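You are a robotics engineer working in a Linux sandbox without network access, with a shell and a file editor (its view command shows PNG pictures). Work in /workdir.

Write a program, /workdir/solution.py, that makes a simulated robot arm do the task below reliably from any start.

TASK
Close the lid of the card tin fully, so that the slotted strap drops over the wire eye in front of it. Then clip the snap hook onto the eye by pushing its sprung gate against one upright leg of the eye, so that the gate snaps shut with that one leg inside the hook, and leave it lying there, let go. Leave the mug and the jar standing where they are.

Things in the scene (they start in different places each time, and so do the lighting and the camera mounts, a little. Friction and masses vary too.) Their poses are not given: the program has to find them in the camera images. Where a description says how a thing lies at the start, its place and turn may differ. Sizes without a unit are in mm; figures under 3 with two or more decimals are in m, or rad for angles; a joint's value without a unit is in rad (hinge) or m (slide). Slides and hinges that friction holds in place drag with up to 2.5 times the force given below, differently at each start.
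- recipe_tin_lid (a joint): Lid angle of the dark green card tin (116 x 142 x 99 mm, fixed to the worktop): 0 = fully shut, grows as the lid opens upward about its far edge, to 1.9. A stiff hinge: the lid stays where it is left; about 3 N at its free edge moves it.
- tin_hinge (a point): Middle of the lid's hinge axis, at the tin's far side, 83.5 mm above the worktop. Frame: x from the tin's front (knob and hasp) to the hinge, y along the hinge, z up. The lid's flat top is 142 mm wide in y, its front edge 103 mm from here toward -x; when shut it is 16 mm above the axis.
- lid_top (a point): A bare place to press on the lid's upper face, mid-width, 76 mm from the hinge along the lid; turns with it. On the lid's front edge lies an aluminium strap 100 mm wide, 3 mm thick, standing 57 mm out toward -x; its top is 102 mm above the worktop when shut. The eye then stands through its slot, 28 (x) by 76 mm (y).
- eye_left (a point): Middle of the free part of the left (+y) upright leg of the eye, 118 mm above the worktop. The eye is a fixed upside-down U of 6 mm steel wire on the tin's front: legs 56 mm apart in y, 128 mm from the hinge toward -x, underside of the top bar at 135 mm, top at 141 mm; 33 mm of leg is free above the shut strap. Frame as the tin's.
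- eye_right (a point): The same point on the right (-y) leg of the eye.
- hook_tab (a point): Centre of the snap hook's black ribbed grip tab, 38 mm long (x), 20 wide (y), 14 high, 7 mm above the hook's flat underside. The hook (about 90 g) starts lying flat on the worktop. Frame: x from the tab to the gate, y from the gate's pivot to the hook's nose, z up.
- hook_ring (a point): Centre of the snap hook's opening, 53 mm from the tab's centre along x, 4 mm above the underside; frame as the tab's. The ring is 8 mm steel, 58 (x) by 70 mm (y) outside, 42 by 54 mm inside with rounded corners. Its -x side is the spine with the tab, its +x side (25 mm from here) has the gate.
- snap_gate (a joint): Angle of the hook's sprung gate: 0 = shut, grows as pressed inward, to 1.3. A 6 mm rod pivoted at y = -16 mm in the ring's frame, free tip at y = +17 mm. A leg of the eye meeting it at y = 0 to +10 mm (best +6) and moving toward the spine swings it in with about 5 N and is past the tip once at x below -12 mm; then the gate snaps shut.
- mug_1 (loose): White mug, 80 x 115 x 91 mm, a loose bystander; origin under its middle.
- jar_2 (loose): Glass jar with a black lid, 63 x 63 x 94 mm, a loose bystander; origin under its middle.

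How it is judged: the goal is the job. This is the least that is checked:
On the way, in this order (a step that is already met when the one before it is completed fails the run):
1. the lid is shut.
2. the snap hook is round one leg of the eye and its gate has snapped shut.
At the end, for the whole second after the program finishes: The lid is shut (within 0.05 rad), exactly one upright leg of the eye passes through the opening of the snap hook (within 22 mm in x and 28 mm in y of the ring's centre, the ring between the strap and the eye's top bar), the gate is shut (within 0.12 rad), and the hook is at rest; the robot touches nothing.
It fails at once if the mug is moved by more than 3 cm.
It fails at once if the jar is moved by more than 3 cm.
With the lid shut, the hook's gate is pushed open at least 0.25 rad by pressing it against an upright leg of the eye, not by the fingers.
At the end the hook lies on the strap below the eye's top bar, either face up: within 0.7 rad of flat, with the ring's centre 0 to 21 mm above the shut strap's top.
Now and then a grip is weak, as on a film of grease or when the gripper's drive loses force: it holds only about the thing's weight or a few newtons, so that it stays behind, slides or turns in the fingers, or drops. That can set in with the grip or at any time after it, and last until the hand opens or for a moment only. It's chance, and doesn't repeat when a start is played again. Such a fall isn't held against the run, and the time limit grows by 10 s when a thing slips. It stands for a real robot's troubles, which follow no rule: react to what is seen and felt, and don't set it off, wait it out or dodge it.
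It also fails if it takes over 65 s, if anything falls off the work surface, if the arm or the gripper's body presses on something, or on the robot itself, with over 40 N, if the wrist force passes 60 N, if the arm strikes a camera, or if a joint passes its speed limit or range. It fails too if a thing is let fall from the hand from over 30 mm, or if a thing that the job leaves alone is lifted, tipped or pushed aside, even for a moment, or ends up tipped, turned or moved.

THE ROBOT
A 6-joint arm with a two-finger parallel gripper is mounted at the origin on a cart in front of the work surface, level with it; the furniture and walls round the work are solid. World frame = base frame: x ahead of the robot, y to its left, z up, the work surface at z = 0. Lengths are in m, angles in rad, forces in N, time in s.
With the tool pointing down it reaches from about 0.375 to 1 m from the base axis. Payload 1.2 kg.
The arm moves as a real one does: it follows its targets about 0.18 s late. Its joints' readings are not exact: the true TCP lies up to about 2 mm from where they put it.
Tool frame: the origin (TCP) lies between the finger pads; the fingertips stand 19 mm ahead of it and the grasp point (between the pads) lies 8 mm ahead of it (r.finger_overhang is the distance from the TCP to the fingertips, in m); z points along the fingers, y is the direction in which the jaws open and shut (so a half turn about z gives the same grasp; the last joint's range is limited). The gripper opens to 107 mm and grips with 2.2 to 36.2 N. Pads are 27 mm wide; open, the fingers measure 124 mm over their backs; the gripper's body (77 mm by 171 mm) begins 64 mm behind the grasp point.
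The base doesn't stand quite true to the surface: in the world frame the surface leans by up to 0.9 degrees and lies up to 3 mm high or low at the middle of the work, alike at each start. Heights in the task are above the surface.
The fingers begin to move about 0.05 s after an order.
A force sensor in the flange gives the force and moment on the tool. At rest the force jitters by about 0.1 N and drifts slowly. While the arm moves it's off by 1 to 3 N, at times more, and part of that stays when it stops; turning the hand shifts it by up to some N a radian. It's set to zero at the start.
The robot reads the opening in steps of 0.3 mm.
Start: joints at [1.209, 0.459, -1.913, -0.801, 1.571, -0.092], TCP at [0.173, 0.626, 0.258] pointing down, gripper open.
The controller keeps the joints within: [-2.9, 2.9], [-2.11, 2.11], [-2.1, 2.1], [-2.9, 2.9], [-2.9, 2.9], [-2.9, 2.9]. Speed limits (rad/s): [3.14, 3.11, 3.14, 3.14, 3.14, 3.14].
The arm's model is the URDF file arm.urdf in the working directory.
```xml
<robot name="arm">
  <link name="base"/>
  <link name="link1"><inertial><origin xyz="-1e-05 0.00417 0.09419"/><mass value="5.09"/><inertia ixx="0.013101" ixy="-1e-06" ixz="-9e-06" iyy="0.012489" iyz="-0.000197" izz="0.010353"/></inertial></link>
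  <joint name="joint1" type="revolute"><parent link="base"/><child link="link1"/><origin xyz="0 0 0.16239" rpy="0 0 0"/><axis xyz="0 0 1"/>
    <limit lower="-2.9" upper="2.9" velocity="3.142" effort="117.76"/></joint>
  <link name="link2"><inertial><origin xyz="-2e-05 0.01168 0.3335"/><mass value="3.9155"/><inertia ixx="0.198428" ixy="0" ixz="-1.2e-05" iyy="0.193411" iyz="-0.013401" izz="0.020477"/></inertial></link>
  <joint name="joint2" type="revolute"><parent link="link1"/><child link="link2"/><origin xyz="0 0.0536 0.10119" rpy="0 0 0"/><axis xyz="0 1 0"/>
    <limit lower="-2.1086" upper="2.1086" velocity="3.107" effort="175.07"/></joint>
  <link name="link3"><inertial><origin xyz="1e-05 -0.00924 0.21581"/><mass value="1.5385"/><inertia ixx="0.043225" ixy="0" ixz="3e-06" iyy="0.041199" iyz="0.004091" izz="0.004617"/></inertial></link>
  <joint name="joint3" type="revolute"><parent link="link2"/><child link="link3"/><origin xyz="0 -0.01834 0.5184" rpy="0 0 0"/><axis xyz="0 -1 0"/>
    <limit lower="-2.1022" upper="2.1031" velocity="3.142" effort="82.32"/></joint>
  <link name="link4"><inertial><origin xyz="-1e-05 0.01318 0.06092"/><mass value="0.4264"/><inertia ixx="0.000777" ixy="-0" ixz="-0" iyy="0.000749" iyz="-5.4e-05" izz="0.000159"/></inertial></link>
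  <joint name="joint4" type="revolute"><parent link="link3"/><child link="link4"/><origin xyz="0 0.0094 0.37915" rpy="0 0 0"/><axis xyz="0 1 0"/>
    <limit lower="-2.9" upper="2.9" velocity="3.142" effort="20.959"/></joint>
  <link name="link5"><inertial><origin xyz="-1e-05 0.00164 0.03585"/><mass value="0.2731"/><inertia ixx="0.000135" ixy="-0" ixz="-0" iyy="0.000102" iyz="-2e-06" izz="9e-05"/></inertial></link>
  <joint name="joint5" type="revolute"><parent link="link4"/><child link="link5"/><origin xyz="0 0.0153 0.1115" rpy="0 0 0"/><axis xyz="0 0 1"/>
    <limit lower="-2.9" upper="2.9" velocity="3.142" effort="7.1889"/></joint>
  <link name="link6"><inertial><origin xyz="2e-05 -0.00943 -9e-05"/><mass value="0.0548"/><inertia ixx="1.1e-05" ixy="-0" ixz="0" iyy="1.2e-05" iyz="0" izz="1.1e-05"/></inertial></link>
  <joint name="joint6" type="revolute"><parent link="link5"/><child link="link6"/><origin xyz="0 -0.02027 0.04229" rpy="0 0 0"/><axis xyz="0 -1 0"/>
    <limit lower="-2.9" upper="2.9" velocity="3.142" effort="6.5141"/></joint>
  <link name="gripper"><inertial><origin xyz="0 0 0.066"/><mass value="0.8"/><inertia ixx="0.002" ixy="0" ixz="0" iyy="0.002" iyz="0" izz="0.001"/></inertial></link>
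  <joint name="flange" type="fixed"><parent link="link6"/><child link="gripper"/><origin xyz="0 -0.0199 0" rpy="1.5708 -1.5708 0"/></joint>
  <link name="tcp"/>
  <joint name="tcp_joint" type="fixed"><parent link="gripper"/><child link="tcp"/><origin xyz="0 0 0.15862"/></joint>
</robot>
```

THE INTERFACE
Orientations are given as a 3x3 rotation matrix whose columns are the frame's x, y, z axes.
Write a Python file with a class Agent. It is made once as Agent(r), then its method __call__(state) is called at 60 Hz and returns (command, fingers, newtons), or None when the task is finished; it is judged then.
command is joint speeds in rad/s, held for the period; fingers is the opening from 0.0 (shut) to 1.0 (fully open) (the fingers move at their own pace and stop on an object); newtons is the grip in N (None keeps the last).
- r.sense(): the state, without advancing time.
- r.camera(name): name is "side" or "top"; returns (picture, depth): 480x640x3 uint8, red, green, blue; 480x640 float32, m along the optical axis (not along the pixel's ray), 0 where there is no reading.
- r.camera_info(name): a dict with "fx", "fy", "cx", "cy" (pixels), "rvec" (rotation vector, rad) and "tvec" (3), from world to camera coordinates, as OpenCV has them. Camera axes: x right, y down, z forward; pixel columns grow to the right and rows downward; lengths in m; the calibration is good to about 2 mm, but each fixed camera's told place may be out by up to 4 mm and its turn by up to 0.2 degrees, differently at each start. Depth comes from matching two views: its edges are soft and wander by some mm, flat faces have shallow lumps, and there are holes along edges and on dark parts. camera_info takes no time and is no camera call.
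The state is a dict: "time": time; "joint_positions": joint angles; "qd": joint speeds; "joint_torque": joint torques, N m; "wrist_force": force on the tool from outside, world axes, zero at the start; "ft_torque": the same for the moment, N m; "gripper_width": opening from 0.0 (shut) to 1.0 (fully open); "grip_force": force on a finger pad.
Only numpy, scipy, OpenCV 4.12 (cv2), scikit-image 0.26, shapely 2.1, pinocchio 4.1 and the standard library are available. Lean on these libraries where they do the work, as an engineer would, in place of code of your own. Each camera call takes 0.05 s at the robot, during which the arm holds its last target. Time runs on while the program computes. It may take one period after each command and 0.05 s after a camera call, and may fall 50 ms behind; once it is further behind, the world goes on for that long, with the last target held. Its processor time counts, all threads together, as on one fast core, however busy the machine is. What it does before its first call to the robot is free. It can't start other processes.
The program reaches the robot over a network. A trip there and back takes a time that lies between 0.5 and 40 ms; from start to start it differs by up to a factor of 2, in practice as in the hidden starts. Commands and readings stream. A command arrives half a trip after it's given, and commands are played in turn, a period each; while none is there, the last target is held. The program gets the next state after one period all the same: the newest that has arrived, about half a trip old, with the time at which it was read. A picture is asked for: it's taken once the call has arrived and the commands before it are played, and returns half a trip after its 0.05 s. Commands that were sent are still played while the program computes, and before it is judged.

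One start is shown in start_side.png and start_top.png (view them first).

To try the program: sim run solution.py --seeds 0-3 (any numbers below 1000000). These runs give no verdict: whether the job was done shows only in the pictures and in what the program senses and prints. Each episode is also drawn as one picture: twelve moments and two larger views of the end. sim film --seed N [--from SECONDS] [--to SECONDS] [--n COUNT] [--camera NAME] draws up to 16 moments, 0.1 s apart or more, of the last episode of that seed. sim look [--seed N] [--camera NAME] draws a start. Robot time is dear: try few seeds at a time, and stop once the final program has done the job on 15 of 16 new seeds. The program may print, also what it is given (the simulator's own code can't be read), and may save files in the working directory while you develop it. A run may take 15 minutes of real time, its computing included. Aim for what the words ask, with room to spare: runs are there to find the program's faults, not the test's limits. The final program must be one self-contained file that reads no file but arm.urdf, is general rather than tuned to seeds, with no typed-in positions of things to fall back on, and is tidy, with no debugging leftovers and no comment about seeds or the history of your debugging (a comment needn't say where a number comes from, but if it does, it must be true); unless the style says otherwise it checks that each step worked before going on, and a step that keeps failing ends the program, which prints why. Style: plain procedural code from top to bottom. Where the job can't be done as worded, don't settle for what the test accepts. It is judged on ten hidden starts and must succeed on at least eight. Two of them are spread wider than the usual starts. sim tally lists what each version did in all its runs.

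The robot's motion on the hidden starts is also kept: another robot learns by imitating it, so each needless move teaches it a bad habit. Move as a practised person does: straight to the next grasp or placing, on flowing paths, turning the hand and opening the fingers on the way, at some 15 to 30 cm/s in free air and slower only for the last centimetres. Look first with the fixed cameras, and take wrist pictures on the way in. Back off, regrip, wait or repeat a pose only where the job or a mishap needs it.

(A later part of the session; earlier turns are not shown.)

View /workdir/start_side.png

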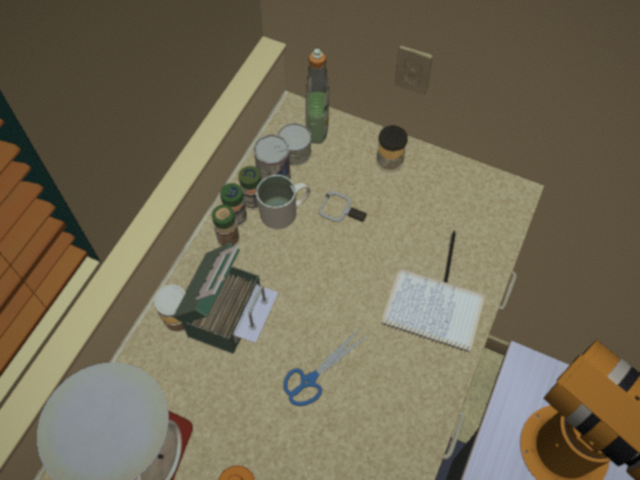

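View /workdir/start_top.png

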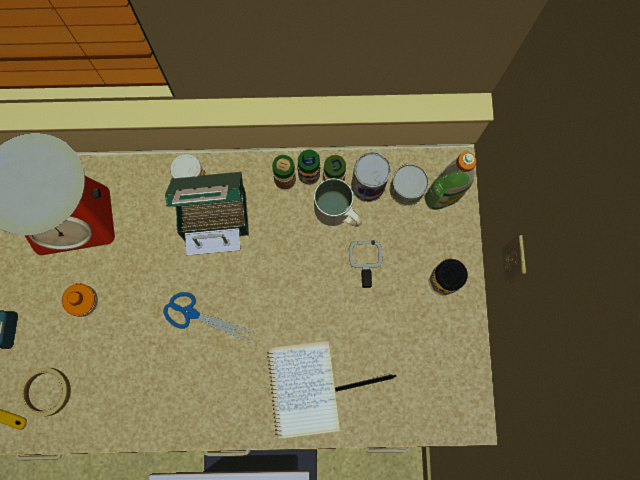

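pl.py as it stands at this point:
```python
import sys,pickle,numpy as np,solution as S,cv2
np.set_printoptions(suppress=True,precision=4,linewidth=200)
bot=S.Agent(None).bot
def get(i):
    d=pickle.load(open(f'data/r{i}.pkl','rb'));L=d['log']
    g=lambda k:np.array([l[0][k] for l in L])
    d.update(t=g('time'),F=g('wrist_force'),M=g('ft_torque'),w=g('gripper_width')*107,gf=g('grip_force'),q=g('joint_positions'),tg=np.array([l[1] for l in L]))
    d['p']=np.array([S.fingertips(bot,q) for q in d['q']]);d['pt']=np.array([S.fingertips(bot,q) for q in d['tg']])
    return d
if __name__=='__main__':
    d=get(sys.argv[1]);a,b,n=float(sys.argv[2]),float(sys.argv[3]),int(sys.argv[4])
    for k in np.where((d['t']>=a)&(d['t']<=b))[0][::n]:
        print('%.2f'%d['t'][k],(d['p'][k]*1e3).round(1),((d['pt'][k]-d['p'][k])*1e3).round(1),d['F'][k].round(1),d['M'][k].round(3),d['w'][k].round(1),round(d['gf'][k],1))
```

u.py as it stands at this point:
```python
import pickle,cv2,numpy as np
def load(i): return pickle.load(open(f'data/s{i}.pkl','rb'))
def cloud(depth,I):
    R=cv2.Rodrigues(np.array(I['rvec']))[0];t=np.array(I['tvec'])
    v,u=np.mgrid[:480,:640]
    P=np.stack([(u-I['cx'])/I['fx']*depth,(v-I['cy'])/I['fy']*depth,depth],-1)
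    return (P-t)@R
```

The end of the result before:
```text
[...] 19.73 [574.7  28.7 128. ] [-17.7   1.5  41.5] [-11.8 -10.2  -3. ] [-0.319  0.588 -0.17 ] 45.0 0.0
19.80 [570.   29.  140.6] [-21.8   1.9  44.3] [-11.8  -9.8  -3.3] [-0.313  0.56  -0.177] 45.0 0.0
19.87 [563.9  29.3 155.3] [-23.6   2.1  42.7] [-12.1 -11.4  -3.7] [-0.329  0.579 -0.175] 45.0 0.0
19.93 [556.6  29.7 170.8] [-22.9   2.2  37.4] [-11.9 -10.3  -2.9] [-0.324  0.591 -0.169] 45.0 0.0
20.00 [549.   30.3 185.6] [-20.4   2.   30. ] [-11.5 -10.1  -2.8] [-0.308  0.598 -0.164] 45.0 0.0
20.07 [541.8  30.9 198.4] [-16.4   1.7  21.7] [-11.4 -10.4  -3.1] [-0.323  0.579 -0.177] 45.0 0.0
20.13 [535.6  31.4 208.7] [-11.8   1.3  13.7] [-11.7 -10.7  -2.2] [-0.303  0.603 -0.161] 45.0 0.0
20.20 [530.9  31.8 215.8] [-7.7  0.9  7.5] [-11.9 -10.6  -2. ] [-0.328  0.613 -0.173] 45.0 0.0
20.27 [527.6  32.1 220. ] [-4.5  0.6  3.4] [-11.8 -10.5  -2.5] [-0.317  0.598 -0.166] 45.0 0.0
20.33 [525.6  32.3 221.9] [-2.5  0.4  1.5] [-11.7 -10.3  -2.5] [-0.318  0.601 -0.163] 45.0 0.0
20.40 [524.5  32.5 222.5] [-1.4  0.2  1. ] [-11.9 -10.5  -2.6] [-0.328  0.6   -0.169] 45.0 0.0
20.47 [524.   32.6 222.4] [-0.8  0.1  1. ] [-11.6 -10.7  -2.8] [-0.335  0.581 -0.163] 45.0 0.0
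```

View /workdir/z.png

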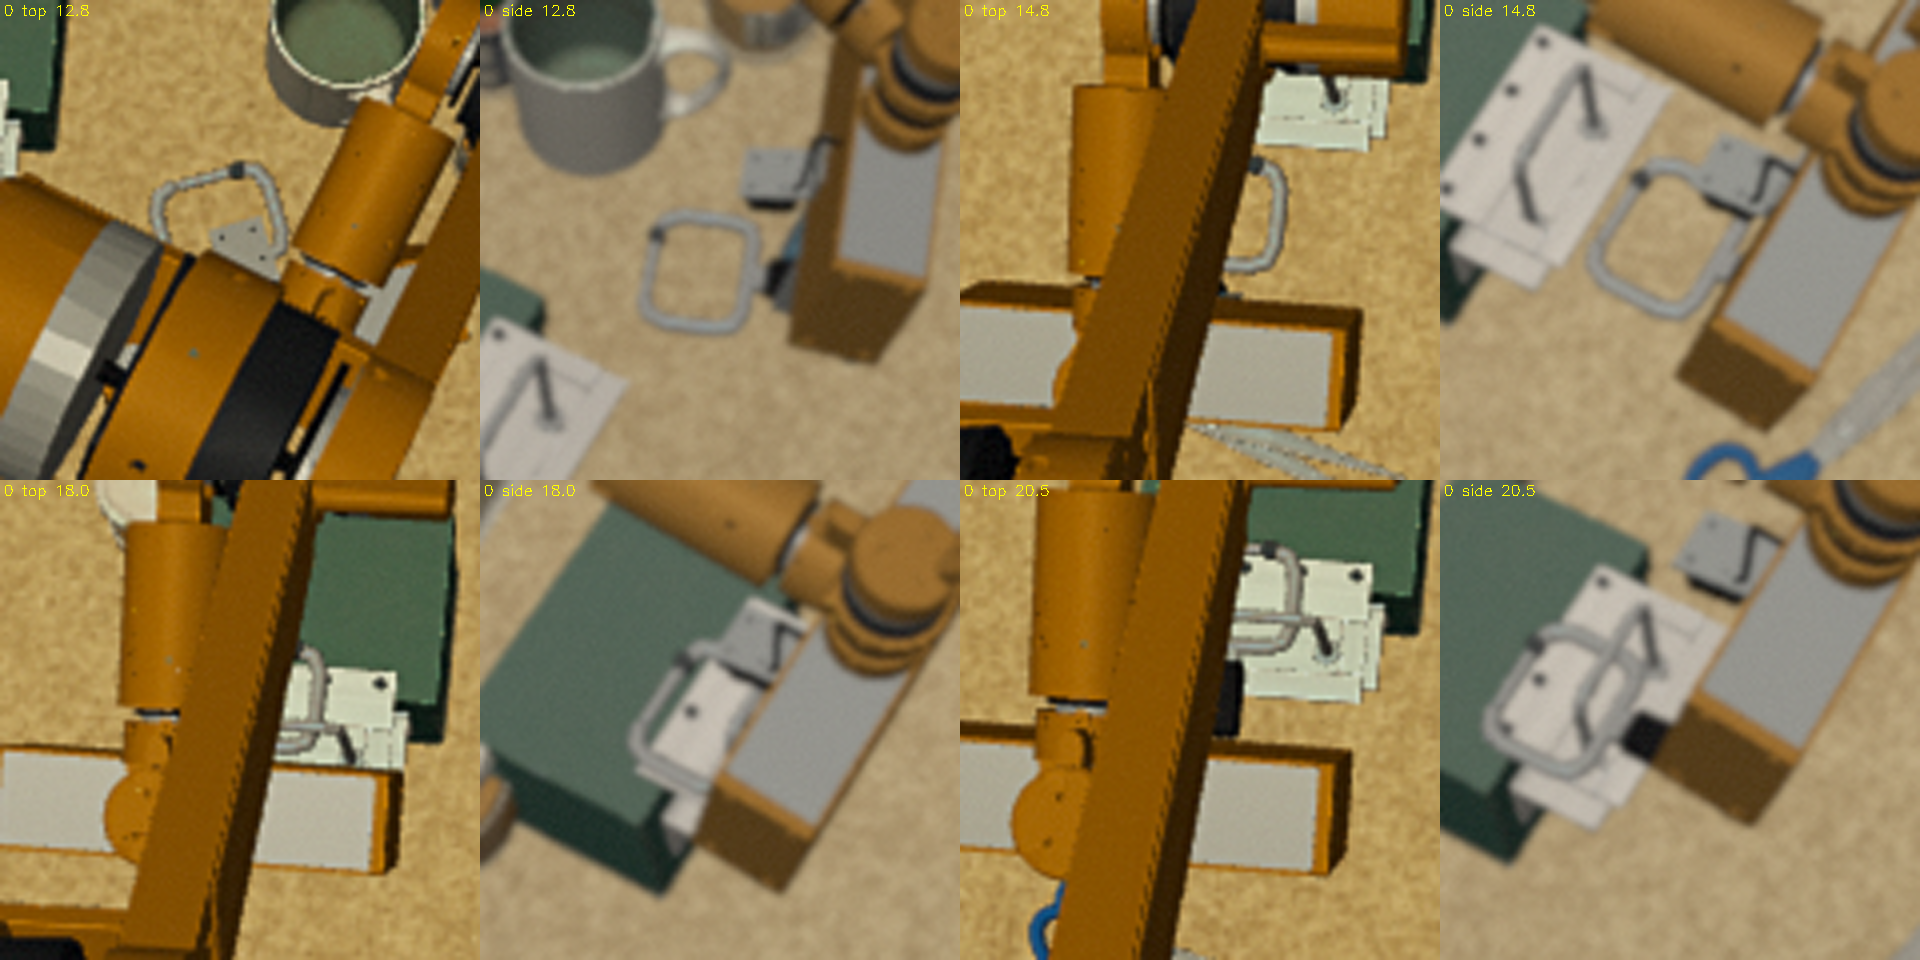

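```bash
cd /workdir; cat > g.py <<'E'
from pl import *
import pinocchio as pin
d=get(0)
ims=[]
for jid,name in ((4,'j4'),(None,'tcp')):
  A=[];C=[]
  for n,t,q,(im,dep) in d['pics'][2:]:
    v=S.make_view(S.make_camera(d['info'][n]),im,dep);P=S.cloud(v,1)
    g=np.hypot(*np.gradient(dep));m=(dep>0)&(g<.006)&((im[...,0].astype(int)>im[...,2]*3.)|(P[...,2]>S.fingertips(bot,q)[2]+.05))
    T=S.tool_pose(bot,q)
    if jid: T=bot.data.oMi[jid]
    L=(P[m]-T.translation)@T.rotation;k=abs(L).max(1)<.22;A.append(L[k]);C.append(im[m][k])
  A=np.vstack(A);C=np.vstack(C);row=[]
  for a,b in((0,1),(0,2),(1,2)):
    o=np.full((660,660,3),255,np.uint8)
    for k in range(0,660,30): o[k]=o[:,k]=215
    o[330]=o[:,330]=100
    uv=(A[:,[a,b]]*1500+330).astype(int);o[uv[:,1],uv[:,0]]=C//2
    cv2.putText(o,f'{name} right={"xyz"[a]} down={"xyz"[b]} grid 20mm',(5,15),0,.5,(0,0,255));row.append(o)
  ims.append(np.hstack(row))
cv2.imwrite('z.png',np.vstack(ims)[...,::-1])
from u import load
for i in range(12):
  e=load(i);o=[]
  for c in('top','side'):
    v=S.make_view(S.make_camera(e[c+'_info']),*e[c][0]);P=S.cloud(v,2).reshape(-1,3);m=(P[:,2]>.15)&(P[:,2]<.4)&(P[:,1]<-.48)&(P[:,0]<.6);o.append(np.median(P[m,1]))
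  print(np.round(o,3),end='')
E
python3 g.py
```

View /workdir/z.png

```text
[-0.537 -0.537][-0.534 -0.539][-0.537 -0.531][-0.542 -0.54 ][-0.536 -0.542][-0.535 -0.539][-0.536 -0.535][-0.536 -0.533][-0.538 -0.541][-0.536 -0.534][-0.535 -0.537][-0.539 -0.538]
```

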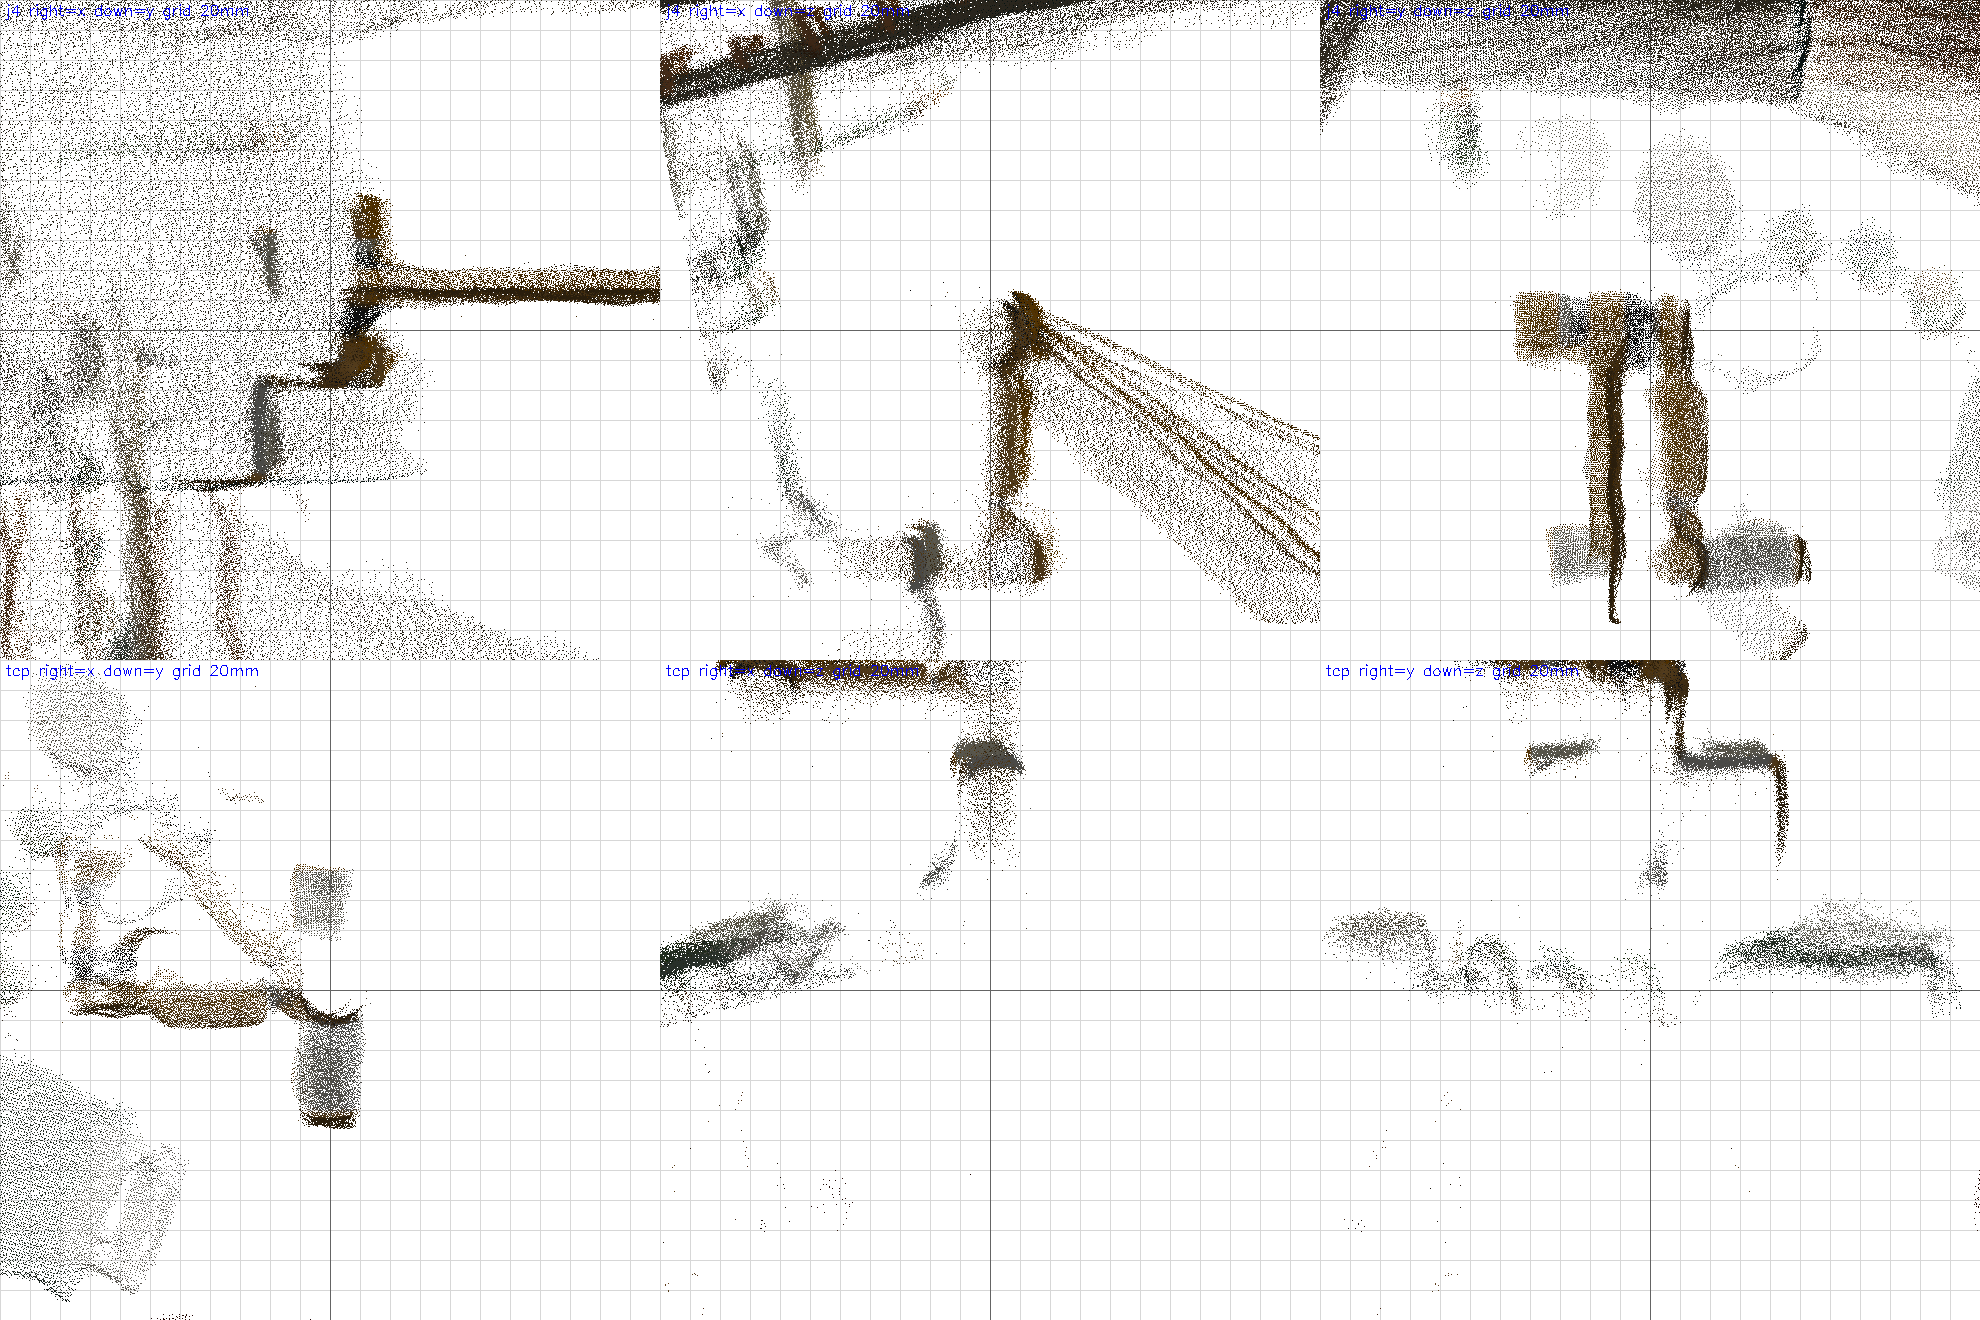

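```bash
cd /workdir; cat > g.py <<'E'
from pl import *
for x,y in [(.42,-.32),(.55,-.32),(.42,-.38),(.55,-.38),(.36,-.36),(.36,-.1)]:
  for yaw in (-.9,0,.55,.9):
    o=[]
    for tilt in (-.15,0,.13,.26,.4,.55):
      q=S.solve_joints(bot,np.array([x,y,.005]),yaw,tilt,True);S.tool_pose(bot,q);T=bot.data.oMi[4]
      a=np.linspace(0,6.3,30);P=np.c_[.027*np.cos(a),a*0-.09,.027*np.sin(a)]@T.rotation.T+T.translation
      o.append('%4d(%.2f)'%(1e3*(P[:,1].min()+.537),q[2]))
    print(x,y,yaw,*o)
E
python3 g.py
```

```text
0.42 -0.32 -0.9   -8(-1.33)   15(-1.44)   39(-1.55)   64(-1.65)   91(-1.75)  122(-1.87)
0.42 -0.32 0   19(-1.35)   15(-1.44)   14(-1.53)   13(-1.60)   14(-1.68)   16(-1.75)
0.42 -0.32 0.55   36(-1.40)   15(-1.44)   -1(-1.48)  -18(-1.51)  -34(-1.53)  -51(-1.54)
0.42 -0.32 0.9   45(-1.44)   15(-1.44)   -9(-1.44)  -32(-1.44)  -56(-1.42)  -78(-1.40)
0.55 -0.32 -0.9    0(-0.85)   26(-1.01)   50(-1.14)   75(-1.26)  102(-1.38)  131(-1.51)
0.55 -0.32 0   29(-0.87)   26(-1.01)   24(-1.13)   23(-1.23)   24(-1.34)   26(-1.45)
0.55 -0.32 0.55   47(-0.93)   26(-1.01)    8(-1.07)   -9(-1.12)  -27(-1.17)  -44(-1.21)
0.55 -0.32 0.9   56(-0.98)   26(-1.01)    0(-1.03)  -24(-1.03)  -49(-1.03)  -74(-1.02)
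0.42 -0.38 -0.9  -72(-1.18)  -47(-1.31)  -24(-1.42)    0(-1.52)   27(-1.64)   58(-1.76)
0.42 -0.38 0  -45(-1.21)  -47(-1.31)  -48(-1.39)  -49(-1.46)  -48(-1.54)  -45(-1.61)
0.42 -0.38 0.55  -28(-1.27)  -47(-1.31)  -64(-1.33)  -80(-1.35)  -96(-1.37) -111(-1.37)
0.42 -0.38 0.9  -19(-1.31)  -47(-1.31)  -71(-1.29)  -94(-1.28) -117(-1.25) -138(-1.22)
0.55 -0.38 -0.9  -64(-0.65)  -39(-0.84)  -16(-0.99)    8(-1.13)   36(-1.27)   65(-1.41)
0.55 -0.38 0  -36(-0.68)  -39(-0.84)  -41(-0.97)  -41(-1.09)  -40(-1.20)  -38(-1.31)
0.55 -0.38 0.55  -19(-0.76)  -39(-0.84)  -56(-0.91)  -73(-0.96)  -90(-1.00) -107(-1.03)
0.55 -0.38 0.9  -10(-0.83)  -39(-0.84)  -64(-0.85)  -88(-0.85) -113(-0.84) -137(-0.82)
0.36 -0.36 -0.9  -54(-1.40)  -30(-1.51)   -7(-1.61)   17(-1.71)   45(-1.82)   76(-1.93)
0.36 -0.36 0  -27(-1.43)  -30(-1.51)  -30(-1.58)  -30(-1.64)  -29(-1.70)  -26(-1.76)
0.36 -0.36 0.55  -10(-1.48)  -30(-1.51)  -46(-1.53)  -61(-1.54)  -76(-1.55)  -90(-1.54)
0.36 -0.36 0.9   -2(-1.52)  -30(-1.51)  -53(-1.49)  -75(-1.47)  -96(-1.45) -116(-1.41)
0.36 -0.1 -0.9  236(-1.85)  265(-1.93)  292(-2.00)  320(-2.07)  351(-2.14)  383(-2.21)
0.36 -0.1 0  270(-1.83)  265(-1.93)  262(-2.01)  259(-2.10)  257(-2.18)  256(-2.28)
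0.36 -0.1 0.55  291(-1.86)  265(-1.93)  243(-1.98)  222(-2.03)  200(-2.08)  179(-2.12)
0.36 -0.1 0.9  301(-1.89)  265(-1.93)  234(-1.96)  205(-1.98)  175(-1.99)  147(-2.00)
```

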